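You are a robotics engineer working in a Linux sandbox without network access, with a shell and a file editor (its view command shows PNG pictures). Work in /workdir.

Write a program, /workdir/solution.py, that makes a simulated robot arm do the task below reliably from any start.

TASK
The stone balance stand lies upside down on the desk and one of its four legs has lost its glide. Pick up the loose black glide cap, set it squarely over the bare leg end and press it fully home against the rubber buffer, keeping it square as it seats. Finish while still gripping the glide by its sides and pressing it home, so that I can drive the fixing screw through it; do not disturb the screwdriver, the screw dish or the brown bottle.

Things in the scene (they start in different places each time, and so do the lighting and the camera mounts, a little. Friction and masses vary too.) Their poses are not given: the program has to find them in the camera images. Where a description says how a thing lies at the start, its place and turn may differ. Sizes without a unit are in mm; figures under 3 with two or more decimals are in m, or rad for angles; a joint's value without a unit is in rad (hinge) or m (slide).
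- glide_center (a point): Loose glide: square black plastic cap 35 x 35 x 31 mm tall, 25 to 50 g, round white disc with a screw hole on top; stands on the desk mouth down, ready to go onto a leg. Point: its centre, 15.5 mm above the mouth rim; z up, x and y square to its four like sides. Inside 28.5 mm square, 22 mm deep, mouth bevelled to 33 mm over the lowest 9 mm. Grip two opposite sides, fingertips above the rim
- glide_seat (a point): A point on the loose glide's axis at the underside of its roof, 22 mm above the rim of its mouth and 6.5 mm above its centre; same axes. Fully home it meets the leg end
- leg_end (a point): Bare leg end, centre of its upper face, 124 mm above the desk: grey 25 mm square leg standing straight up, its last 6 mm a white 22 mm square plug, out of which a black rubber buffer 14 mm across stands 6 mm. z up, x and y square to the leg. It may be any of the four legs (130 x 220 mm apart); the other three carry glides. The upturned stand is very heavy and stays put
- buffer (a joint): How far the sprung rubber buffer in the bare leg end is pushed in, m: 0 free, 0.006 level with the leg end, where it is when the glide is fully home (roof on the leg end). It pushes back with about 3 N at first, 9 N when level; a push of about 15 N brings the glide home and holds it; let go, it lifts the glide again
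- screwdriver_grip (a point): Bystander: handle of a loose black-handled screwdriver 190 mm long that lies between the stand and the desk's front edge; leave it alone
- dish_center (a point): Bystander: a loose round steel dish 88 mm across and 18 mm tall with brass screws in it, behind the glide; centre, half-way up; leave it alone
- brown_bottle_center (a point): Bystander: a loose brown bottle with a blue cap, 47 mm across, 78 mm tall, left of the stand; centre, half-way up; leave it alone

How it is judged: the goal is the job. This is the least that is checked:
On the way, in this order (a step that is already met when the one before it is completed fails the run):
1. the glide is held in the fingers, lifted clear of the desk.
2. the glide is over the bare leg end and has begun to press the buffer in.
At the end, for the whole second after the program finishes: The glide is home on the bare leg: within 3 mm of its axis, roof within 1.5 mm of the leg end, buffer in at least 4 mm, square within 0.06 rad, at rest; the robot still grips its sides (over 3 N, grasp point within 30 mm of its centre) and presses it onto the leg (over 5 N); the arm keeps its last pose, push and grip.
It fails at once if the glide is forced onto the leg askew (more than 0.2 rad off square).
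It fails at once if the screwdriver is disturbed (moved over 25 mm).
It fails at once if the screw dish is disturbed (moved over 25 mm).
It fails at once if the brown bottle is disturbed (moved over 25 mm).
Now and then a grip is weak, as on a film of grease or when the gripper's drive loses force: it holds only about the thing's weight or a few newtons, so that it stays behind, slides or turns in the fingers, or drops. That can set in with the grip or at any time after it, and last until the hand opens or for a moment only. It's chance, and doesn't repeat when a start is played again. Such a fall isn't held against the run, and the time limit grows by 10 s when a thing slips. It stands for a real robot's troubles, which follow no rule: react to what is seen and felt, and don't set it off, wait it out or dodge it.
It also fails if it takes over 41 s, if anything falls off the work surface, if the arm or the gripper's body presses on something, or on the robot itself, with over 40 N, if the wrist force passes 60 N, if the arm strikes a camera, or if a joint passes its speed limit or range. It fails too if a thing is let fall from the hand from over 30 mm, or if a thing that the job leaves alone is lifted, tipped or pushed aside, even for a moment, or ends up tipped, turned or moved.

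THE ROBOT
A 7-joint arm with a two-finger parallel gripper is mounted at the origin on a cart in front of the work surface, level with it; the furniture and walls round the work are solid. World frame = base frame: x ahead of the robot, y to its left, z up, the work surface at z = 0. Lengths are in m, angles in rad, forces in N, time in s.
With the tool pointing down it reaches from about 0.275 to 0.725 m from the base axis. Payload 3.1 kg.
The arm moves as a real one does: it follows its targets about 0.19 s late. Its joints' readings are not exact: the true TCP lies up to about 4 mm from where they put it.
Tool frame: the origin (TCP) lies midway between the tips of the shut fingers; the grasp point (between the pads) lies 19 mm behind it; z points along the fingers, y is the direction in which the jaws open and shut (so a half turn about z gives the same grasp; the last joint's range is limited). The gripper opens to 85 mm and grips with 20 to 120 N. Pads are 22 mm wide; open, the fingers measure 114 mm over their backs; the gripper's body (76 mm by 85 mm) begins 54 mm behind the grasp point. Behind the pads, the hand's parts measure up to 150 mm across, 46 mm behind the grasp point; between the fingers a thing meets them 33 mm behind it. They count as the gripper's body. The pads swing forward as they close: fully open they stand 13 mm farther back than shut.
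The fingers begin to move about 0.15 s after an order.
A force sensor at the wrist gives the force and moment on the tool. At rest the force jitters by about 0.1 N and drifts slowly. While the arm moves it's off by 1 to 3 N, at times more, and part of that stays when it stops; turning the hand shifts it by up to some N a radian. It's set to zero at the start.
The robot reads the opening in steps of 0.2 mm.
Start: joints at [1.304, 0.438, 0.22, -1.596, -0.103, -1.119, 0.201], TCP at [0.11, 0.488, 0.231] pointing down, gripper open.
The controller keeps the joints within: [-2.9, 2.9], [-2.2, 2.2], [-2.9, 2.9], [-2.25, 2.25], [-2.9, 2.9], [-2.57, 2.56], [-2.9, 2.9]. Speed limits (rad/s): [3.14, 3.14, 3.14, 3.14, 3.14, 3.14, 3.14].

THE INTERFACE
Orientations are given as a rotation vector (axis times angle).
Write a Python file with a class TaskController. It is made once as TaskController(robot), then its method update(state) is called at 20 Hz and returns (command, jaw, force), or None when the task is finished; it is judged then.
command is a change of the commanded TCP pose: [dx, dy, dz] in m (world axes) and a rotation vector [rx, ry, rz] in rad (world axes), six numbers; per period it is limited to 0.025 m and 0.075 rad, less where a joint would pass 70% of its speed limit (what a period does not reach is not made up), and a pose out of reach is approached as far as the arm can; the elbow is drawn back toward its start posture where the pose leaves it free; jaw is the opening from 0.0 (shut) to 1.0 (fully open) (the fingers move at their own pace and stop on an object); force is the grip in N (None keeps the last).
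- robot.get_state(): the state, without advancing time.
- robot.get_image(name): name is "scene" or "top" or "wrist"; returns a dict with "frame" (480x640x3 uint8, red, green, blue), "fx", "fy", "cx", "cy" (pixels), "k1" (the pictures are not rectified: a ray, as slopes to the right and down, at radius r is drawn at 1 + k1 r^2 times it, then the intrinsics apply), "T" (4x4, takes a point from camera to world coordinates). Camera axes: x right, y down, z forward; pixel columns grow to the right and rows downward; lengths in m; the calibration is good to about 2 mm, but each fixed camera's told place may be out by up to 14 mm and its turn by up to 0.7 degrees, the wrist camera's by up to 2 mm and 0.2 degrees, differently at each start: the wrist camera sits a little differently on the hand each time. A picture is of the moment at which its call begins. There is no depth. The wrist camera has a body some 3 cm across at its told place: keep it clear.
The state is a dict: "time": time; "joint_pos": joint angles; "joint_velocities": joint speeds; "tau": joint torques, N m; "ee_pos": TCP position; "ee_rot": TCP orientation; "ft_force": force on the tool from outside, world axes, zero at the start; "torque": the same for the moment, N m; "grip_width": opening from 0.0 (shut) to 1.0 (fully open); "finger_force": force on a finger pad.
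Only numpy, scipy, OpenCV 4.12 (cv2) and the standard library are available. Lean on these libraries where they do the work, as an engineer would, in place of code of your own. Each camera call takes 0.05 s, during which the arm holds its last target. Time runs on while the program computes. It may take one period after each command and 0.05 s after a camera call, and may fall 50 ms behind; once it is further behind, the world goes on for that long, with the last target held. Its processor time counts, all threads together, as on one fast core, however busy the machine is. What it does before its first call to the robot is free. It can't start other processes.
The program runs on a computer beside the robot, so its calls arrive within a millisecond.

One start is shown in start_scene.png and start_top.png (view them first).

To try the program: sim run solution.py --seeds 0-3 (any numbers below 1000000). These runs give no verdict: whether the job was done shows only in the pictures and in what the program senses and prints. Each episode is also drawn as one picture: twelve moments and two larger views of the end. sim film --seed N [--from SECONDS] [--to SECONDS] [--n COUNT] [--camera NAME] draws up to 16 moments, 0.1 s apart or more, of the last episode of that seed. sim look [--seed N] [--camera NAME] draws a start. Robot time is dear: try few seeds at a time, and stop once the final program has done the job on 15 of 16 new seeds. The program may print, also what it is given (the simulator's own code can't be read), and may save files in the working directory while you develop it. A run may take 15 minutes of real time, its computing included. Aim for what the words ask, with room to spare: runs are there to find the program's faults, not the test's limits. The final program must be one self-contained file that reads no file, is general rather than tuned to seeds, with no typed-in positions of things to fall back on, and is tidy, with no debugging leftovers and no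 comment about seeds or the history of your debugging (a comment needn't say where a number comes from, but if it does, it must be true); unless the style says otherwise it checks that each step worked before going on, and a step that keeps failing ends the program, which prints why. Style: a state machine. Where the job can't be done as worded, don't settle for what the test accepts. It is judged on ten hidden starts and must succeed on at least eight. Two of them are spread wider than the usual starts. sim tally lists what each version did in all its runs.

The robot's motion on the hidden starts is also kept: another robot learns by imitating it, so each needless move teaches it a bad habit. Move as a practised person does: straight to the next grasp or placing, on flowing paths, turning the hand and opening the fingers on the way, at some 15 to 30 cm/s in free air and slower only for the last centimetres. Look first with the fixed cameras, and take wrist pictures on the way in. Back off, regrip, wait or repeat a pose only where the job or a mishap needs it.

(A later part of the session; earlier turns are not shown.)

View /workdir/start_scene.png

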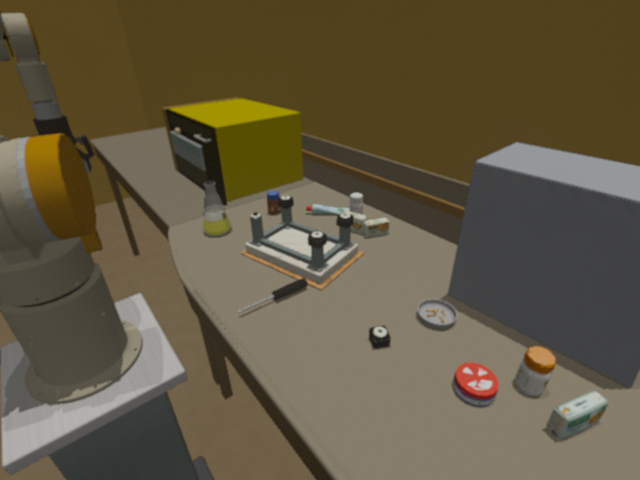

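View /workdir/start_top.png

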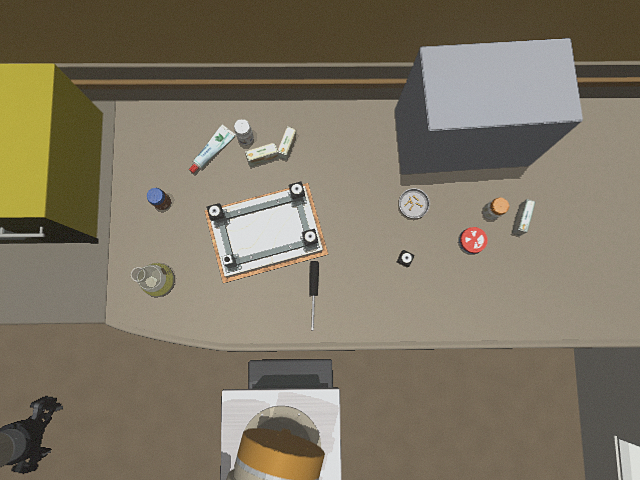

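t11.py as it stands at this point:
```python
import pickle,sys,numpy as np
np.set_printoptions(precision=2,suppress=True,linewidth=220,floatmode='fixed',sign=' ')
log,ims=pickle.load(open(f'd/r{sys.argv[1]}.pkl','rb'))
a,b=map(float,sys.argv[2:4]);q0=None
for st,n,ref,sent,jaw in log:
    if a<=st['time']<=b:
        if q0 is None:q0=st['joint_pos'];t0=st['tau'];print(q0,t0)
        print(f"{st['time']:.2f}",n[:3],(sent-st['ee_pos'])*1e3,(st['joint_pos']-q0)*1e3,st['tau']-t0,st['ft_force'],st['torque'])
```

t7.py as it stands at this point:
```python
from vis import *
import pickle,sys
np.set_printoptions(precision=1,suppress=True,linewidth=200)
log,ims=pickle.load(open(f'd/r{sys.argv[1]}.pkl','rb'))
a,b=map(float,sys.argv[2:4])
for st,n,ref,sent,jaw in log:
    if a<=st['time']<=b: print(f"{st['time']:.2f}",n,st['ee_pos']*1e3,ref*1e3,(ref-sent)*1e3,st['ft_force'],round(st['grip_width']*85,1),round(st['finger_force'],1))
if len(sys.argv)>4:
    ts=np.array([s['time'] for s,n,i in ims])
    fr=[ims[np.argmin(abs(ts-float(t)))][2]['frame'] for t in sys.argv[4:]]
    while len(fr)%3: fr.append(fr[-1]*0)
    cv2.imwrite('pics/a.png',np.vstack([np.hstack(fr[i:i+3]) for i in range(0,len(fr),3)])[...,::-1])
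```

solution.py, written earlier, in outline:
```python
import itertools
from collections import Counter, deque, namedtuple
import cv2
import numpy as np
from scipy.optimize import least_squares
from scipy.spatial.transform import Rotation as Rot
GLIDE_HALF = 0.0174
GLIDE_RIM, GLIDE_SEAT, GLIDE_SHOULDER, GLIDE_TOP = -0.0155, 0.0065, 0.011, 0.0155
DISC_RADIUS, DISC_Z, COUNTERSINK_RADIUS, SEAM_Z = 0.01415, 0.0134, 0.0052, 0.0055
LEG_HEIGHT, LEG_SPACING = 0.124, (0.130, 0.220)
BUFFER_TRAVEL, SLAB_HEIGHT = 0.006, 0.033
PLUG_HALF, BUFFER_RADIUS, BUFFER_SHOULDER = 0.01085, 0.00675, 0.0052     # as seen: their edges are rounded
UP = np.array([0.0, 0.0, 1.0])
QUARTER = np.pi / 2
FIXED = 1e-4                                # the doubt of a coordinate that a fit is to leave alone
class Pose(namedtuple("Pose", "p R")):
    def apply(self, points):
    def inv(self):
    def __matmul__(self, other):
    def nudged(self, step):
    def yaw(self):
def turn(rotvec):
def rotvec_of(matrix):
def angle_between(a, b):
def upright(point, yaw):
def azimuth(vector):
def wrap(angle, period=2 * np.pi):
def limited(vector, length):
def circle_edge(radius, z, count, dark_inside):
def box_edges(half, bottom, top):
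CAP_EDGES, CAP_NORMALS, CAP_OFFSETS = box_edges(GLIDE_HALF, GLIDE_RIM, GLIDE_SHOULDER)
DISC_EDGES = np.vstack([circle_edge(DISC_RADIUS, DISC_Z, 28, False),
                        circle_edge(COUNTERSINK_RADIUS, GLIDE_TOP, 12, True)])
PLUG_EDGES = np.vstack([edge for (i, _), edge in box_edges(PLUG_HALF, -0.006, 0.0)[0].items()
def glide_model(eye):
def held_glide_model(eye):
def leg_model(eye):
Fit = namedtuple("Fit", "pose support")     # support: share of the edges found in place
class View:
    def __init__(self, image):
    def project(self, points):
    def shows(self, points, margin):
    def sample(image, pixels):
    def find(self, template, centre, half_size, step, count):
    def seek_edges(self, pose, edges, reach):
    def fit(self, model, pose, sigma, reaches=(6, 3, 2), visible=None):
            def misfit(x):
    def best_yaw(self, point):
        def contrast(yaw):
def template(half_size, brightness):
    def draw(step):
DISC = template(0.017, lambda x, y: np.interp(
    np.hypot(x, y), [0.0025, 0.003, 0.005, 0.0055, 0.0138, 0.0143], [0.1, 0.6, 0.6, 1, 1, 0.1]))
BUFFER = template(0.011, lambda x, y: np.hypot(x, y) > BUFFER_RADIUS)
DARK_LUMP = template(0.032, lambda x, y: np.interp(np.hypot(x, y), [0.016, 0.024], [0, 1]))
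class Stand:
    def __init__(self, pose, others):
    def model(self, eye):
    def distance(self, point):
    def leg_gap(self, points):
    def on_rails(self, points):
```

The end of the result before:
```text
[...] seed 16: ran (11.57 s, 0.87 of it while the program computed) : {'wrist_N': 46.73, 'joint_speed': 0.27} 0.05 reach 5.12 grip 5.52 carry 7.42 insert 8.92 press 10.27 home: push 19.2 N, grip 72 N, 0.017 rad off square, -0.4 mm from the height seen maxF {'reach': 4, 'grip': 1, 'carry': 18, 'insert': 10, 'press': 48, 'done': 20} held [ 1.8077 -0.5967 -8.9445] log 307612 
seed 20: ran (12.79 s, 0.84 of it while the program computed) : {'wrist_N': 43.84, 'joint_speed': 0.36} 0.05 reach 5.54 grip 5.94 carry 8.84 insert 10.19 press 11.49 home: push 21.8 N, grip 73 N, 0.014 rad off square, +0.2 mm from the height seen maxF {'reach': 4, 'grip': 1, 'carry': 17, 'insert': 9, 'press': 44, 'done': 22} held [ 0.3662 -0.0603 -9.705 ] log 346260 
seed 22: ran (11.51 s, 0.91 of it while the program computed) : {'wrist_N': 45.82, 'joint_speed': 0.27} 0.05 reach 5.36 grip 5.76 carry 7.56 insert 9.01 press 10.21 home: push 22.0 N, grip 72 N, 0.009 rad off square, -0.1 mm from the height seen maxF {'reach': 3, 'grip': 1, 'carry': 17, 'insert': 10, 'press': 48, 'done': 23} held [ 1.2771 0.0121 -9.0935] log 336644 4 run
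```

```bash
cd /workdir; python3 t11.py 307612 8.6 10.3 | cut -c1-190; python3 t7.py 336644 8.9 10.2; cat > t14.py <<'E'
from solution import *
import pickle,time,cProfile,pstats
cv2.setNumThreads(1)
im=pickle.load(open('d/s0.pkl','rb'))['top']
def f():
    v=View(im);s=find_stand(v);g=find_glide(v,s,WORK_CENTRE,WORK_HALF,.0025);Desk(v,g)
for k in range(2):
    p=cProfile.Profile(time.process_time);p.runcall(f);pstats.Stats(p).sort_stats('tottime').print_stats(6)
E
python3 t14.py | grep -v '^$' | cut -c1-150
```

```text
[-0.12  0.66  0.12 -1.63 -0.10 -0.85 -0.04] [-18.64 -45.26  -0.21   7.41  -5.98   3.36   0.61]
8.62 ins [-1.81 -2.00 -6.10] [ 0.00  0.00  0.00  0.00  0.00  0.00  0.00] [ 0.00  0.00  0.00  0.00  0.00  0.00  0.00] [-0.96  4.72  7.19] [ 0.89  0.11 -0.01]
8.67 ins [-1.82 -2.00 -6.08] [-0.80  0.20  1.19 -0.89 -1.05  0.99  0.89] [-0.04  0.43 -0.01 -0.07 -0.03  0.08 -0.03] [-0.99  4.66  7.27] [ 0.90  0.13 -0.01]
8.72 ins [-1.82 -2.00 -6.08] [-1.59  0.38  2.36 -1.77 -2.13  1.94  1.78] [-0.18  0.61  0.00 -0.09 -0.04  0.12 -0.02] [-0.93  4.87  7.42] [ 0.93  0.16 -0.01]
8.77 ins [-1.83 -2.00 -6.10] [-2.37  0.54  3.52 -2.62 -3.17  2.86  2.68] [-0.15  0.83  0.03 -0.13 -0.04  0.13 -0.01] [-1.17  4.62  7.89] [ 0.93  0.19  0.00]
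8.82 ins [-1.83 -2.00 -6.11] [-3.14  0.71  4.66 -3.47 -4.22  3.77  3.56] [-0.20  1.03  0.04 -0.18 -0.05  0.18  0.00] [-1.13  4.95  8.26] [ 0.96  0.19 -0.01]
8.87 ins [-1.84 -2.00 -6.14] [-3.89  0.88  5.78 -4.30 -5.25  4.66  4.44] [-0.22  1.13  0.06 -0.21 -0.05  0.19  0.01] [-1.08  4.71  8.54] [ 0.96  0.22 -0.00]
8.92 pre [-1.86 -1.98 -5.10] [-4.55  0.62  6.82 -4.87 -6.24  4.92  5.27] [-0.49  3.24  0.18 -0.85 -0.10  0.71 -0.01] [-2.88  6.26 14.59] [ 1.21  0.46  0.01]
8.97 pre [-1.86 -1.97 -4.99] [-5.16  0.40  7.85 -5.33 -7.26  4.97  6.14] [-1.14  4.45  0.45 -1.41 -0.04  1.15 -0.01] [-4.21  7.20 20.99] [ 1.37  0.78  0.00]
9.02 pre [-1.86 -1.97 -4.60] [-5.76  0.16  8.86 -5.76 -8.21  4.98  6.93] [-1.57  0.22  0.70 -1.57 -0.07  1.33 -0.00] [-5.07  7.96 24.71] [ 1.49  0.93  0.01]
9.07 pre [-1.87 -1.96 -4.28] [-6.44 -0.02  9.92 -6.05 -9.11  4.79  7.69] [-1.71 -4.27  0.75 -2.16 -0.02  1.27  0.01] [-5.74  8.34 27.62] [ 1.60  1.08  0.01]
9.12 pre [-1.87 -1.96 -3.80] [-7.13 -0.18 10.99 -6.27 -9.97  4.53  8.40] [-1.80 -9.32  0.88 -2.50 -0.04  0.95 -0.01] [-6.78  8.61 30.87] [ 1.68  1.28  0.01]
9.17 pre [-1.87 -1.96 -3.32] [ -7.84  -0.33  12.05  -6.50 -10.78   4.27   9.10] [ -1.91 -14.78   1.08  -2.69  -0.06   0.49  -0.01] [-8.11  8.87 34.00] [ 1.78  1.47  0.01]
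9.22 pre [-1.88 -1.96 -2.88] [ -8.55  -0.49  13.10  -6.70 -11.57   4.01   9.75] [ -2.04 -21.02   1.29  -2.80  -0.04  -0.12   0.01] [-8.91  9.50 36.82] [ 1.85  1.66  0.01]
9.27 pre [-1.88 -1.96 -2.39] [ -9.27  -0.63  14.13  -6.88 -12.31   3.73  10.38] [ -2.18 -27.66   1.48  -2.93  -0.05  -0.87   0.01] [-10.02   9.69  40.01] [ 1.93  1.87  0.01]
9.32 pre [-1.88 -1.96 -2.00] [ -9.98  -0.77  15.16  -7.05 -13.03   3.42  10.98] [ -2.25 -34.43   1.69  -3.05  -0.06  -1.71   0.00] [-11.24  10.24  42.40] [ 2.00  2.09  0.02]
9.37 pre [-1.88 -1.95 -1.55] [-10.71  -0.90  16.18  -7.20 -13.72   3.13  11.57] [ -2.36 -40.17   1.90  -3.07  -0.04  -2.60   0.02] [-12.25  10.41  45.19] [ 2.07  2.31  0.03]
9.42 pre [-1.88 -1.96 -1.42] [-11.49  -1.20  17.23  -7.59 -14.38   3.09  12.15] [ -2.21 -38.42   2.00  -2.77  -0.08  -3.54   0.03] [-12.00  10.03  42.21] [ 1.95  2.33  0.02]
9.47 pre [-1.88 -1.97 -1.29] [-12.34  -1.58  18.39  -8.07 -15.08   3.06  12.76] [ -1.74 -39.69   1.88  -1.92  -0.08  -3.46  -0.00] [-10.28   8.92  35.68] [ 1.71  1.89  0.02]
9.52 pre [-1.87 -1.98 -1.20] [-13.20  -1.95  19.55  -8.57 -15.82   3.06  13.35] [ -1.18 -41.88   1.58  -1.57   0.01  -4.07   0.01] [-8.69  7.76 30.02] [ 1.52  1.59  0.01]
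9.57 pre [-1.87 -1.98 -1.21] [-14.03  -2.28  20.68  -9.01 -16.54   3.03  13.93] [ -0.89 -43.75   1.45  -1.17   0.05  -4.38   0.00] [-7.74  7.27 26.92] [ 1.39  1.40  0.01]
9.62 pre [-1.86 -1.98 -1.22] [-14.82  -2.58  21.76  -9.43 -17.22   2.99  14.53] [ -0.69 -45.08   1.37  -1.02   0.04  -4.63   0.04] [-7.12  6.80 24.02] [ 1.29  1.25  0.01]
9.67 pre [-1.87 -1.99 -1.23] [-15.57  -2.87  22.79  -9.83 -17.90   2.97  15.10] [ -0.57 -45.92   1.32  -0.89   0.03  -4.84   0.00] [-6.39  6.65 22.03] [ 1.23  1.12  0.00]
9.72 pre [-1.86 -1.99 -1.23] [-16.26  -3.14  23.76 -10.24 -18.58   2.96  15.68] [ -0.49 -46.57   1.24  -0.82   0.07  -4.94  -0.01] [-6.04  6.26 20.84] [ 1.19  1.04  0.01]
9.77 pre [-1.87 -1.99 -1.24] [-16.92  -3.40  24.71 -10.63 -19.25   2.97  16.26] [ -0.44 -46.96   1.26  -0.75   0.05  -5.05   0.02] [-5.65  6.16 20.17] [ 1.17  1.00  0.01]
9.82 pre [-1.86 -1.99 -1.24] [-17.55  -3.66  25.61 -11.04 -19.93   3.00  16.84] [ -0.46 -47.17   1.25  -0.76   0.08  -5.06  -0.00] [-5.30  6.03 19.86] [ 1.15  0.98  0.01]
9.87 pre [-1.87 -1.99 -1.24] [-18.16  -3.92  26.49 -11.42 -20.59   3.03  17.40] [ -0.44 -47.29   1.25  -0.73   0.09  -5.09  -0.00] [-5.27  6.21 19.71] [ 1.14  0.96  0.01]
9.92 pre [-1.87 -1.99 -1.24] [-18.75  -4.15  27.36 -11.81 -21.24   3.06  17.95] [ -0.42 -47.34   1.29  -0.74   0.08  -5.07  -0.01] [-5.28  5.99 19.39] [ 1.14  0.92  0.00]
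9.97 pre [-1.86 -1.99 -1.24] [-19.32  -4.39  28.20 -12.20 -21.88   3.09  18.51] [ -0.43 -47.42   1.23  -0.76   0.09  -5.03  -0.01] [-5.09  6.09 19.11] [ 1.13  0.91  0.00]
10.02 pre [-1.86 -2.00 -1.24] [-19.88  -4.63  29.03 -12.58 -22.52   3.12  19.04] [ -0.45 -47.46   1.27  -0.78   0.10  -4.98   0.01] [-5.19  5.87 19.12] [ 1.12  0.89  0.01]
10.07 pre [-1.86 -2.00 -1.24] [-20.43  -4.85  29.83 -12.94 -23.14   3.15  19.57] [ -0.43 -47.49   1.25  -0.77   0.11  -4.95   0.01] [-5.07  5.74 18.89] [ 1.12  0.85  0.01]
10.12 pre [-1.86 -2.00 -1.24] [-20.97  -5.07  30.63 -13.30 -23.75   3.18  20.10] [ -0.44 -47.52   1.26  -0.84   0.10  -4.89  -0.01] [-5.12  5.88 18.63] [ 1.11  0.85  0.01]
10.17 pre [-1.86 -2.00 -1.24] [-21.50  -5.29  31.42 -13.65 -24.36   3.21  20.62] [ -0.42 -47.55   1.23  -0.88   0.10  -4.84   0.03] [-4.72  5.80 18.45] [ 1.11  0.83  0.01]
10.22 don [-1.86 -1.99 -1.24] [-22.02  -5.50  32.18 -14.00 -24.95   3.24  21.11] [ -0.42 -47.57   1.25  -0.89   0.13  -4.80   0.01] [-4.56  5.79 18.33] [ 1.11  0.80  0.00]
8.91 insert [ 550.6 -279.4  108.7] [ 551.4 -278.4  106.7] [1.5 1.6 4.2] [-3.3  1.1  8.3] 33.6 70.4
8.96 insert [ 550.6 -279.4  108.3] [ 551.4 -278.4  106.4] [1.5 1.6 4.2] [-2.6  1.5  9.7] 33.6 70.6
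9.01 press [ 550.7 -279.4  108.2] [ 551.4 -278.4  107.4] [1.5 1.6 4.2] [-4.   3.2 14.7] 33.6 71.3
9.06 press [ 550.7 -279.5  108.2] [ 551.4 -278.4  107.5] [1.5 1.6 4.2] [-5.7  4.7 21.7] 33.6 72.3
9.11 press [ 550.7 -279.5  108.2] [ 551.4 -278.4  108.1] [1.5 1.6 4.2] [-6.8  5.9 27.7] 33.6 73.0
9.16 press [ 550.7 -279.5  108.1] [ 551.4 -278.4  108.7] [1.5 1.6 4.2] [-7.7  7.1 32.6] 33.6 73.6
9.21 press [ 550.7 -279.5  108.1] [ 551.4 -278.4  109.3] [1.5 1.6 4.2] [-9.1  8.  37.2] 33.6 74.2
9.26 press [ 550.7 -279.5  108.1] [ 551.4 -278.4  109.9] [1.5 1.6 4.2] [-10.3   9.1  42. ] 33.6 74.8
9.31 press [ 550.7 -279.5  108.1] [ 551.4 -278.4  110.4] [1.5 1.6 4.2] [-11.5  10.2  45.3] 33.6 75.3
9.36 press [ 550.9 -279.7  108.1] [ 551.4 -278.4  110.6] [1.5 1.6 4.2] [-10.1   8.2  40.2] 33.6 74.8
9.41 press [ 550.9 -279.6  108.1] [ 551.4 -278.4  110.7] [1.5 1.6 4.2] [-9.7  7.3 34.8] 33.6 74.2
9.46 press [ 550.9 -279.6  108.2] [ 551.4 -278.4  110.9] [1.5 1.6 4.2] [-9.4  6.5 31.4] 33.6 73.7
9.51 press [ 550.9 -279.6  108.2] [ 551.4 -278.4  110.9] [1.5 1.6 4.2] [-9.1  6.3 29. ] 33.6 73.4
9.56 press [ 550.9 -279.6  108.2] [ 551.4 -278.4  110.9] [1.5 1.6 4.2] [-8.7  5.4 27. ] 33.6 73.2
9.61 press [ 550.9 -279.6  108.2] [ 551.4 -278.4  110.9] [1.5 1.6 4.2] [-8.7  5.5 25.5] 33.6 73.0
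9.66 press [ 550.9 -279.6  108.2] [ 551.4 -278.4  110.9] [1.5 1.6 4.2] [-8.   5.1 24.3] 33.6 72.8
9.71 press [ 550.9 -279.6  108.2] [ 551.4 -278.4  110.9] [1.5 1.6 4.2] [-8.2  4.8 23.7] 33.6 72.7
9.76 press [ 550.9 -279.6  108.2] [ 551.4 -278.4  110.9] [1.5 1.6 4.2] [-7.9  4.8 23.5] 33.6 72.7
9.81 press [ 550.9 -279.6  108.2] [ 551.4 -278.4  110.9] [1.5 1.6 4.2] [-7.8  4.8 23.2] 33.6 72.6
9.86 press [ 550.9 -279.6  108.2] [ 551.4 -278.4  110.9] [1.5 1.6 4.2] [-7.8  4.7 22.7] 33.6 72.6
9.91 press [ 550.9 -279.6  108.2] [ 551.4 -278.4  110.9] [1.5 1.6 4.2] [-7.7  4.7 22.5] 33.6 72.6
9.96 press [ 550.9 -279.6  108.2] [ 551.4 -278.4  110.9] [1.5 1.6 4.2] [-7.2  4.4 22.4] 33.6 72.5
10.01 press [ 550.9 -279.6  108.2] [ 551.4 -278.4  110.9] [1.5 1.6 4.2] [-7.2  4.4 22.3] 33.6 72.5
10.06 press [ 550.9 -279.6  108.2] [ 551.4 -278.4  110.9] [1.5 1.6 4.2] [-6.9  4.2 22. ] 33.6 72.5
10.11 press [ 550.9 -279.6  108.2] [ 551.4 -278.4  110.9] [1.5 1.6 4.2] [-6.7  4.2 21.8] 33.6 72.5
10.16 done [ 550.9 -279.6  108.2] [ 551.4 -278.4  110.9] [1.5 1.6 4.2] [-7.   4.2 21.8] 33.6 72.4
         146809 function calls (146756 primitive calls) in 0.582 seconds
   Ordered by: internal time
   List reduced from 258 to 6 due to restriction <6>
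   ncalls  tottime  percall  cumtime  percall filename:lineno(function)
        3    0.167    0.056    0.167    0.056 {matchTemplate}
        1    0.032    0.032    0.527    0.527 /workdir/solution.py:271(find_stand)
      771    0.030    0.000    0.030    0.000 {Rodrigues}
         146738 function calls (146733 primitive calls) in 0.388 seconds
   Ordered by: internal time
   List reduced from 250 to 6 due to restriction <6>
   ncalls  tottime  percall  cumtime  percall filename:lineno(function)
        1    0.027    0.027    0.338    0.338 /workdir/solution.py:271(find_stand)
      771    0.025    0.000    0.025    0.000 {Rodrigues}
       71    0.025    0.000    0.032    0.000 /workdir/solution.py:146(project)
```

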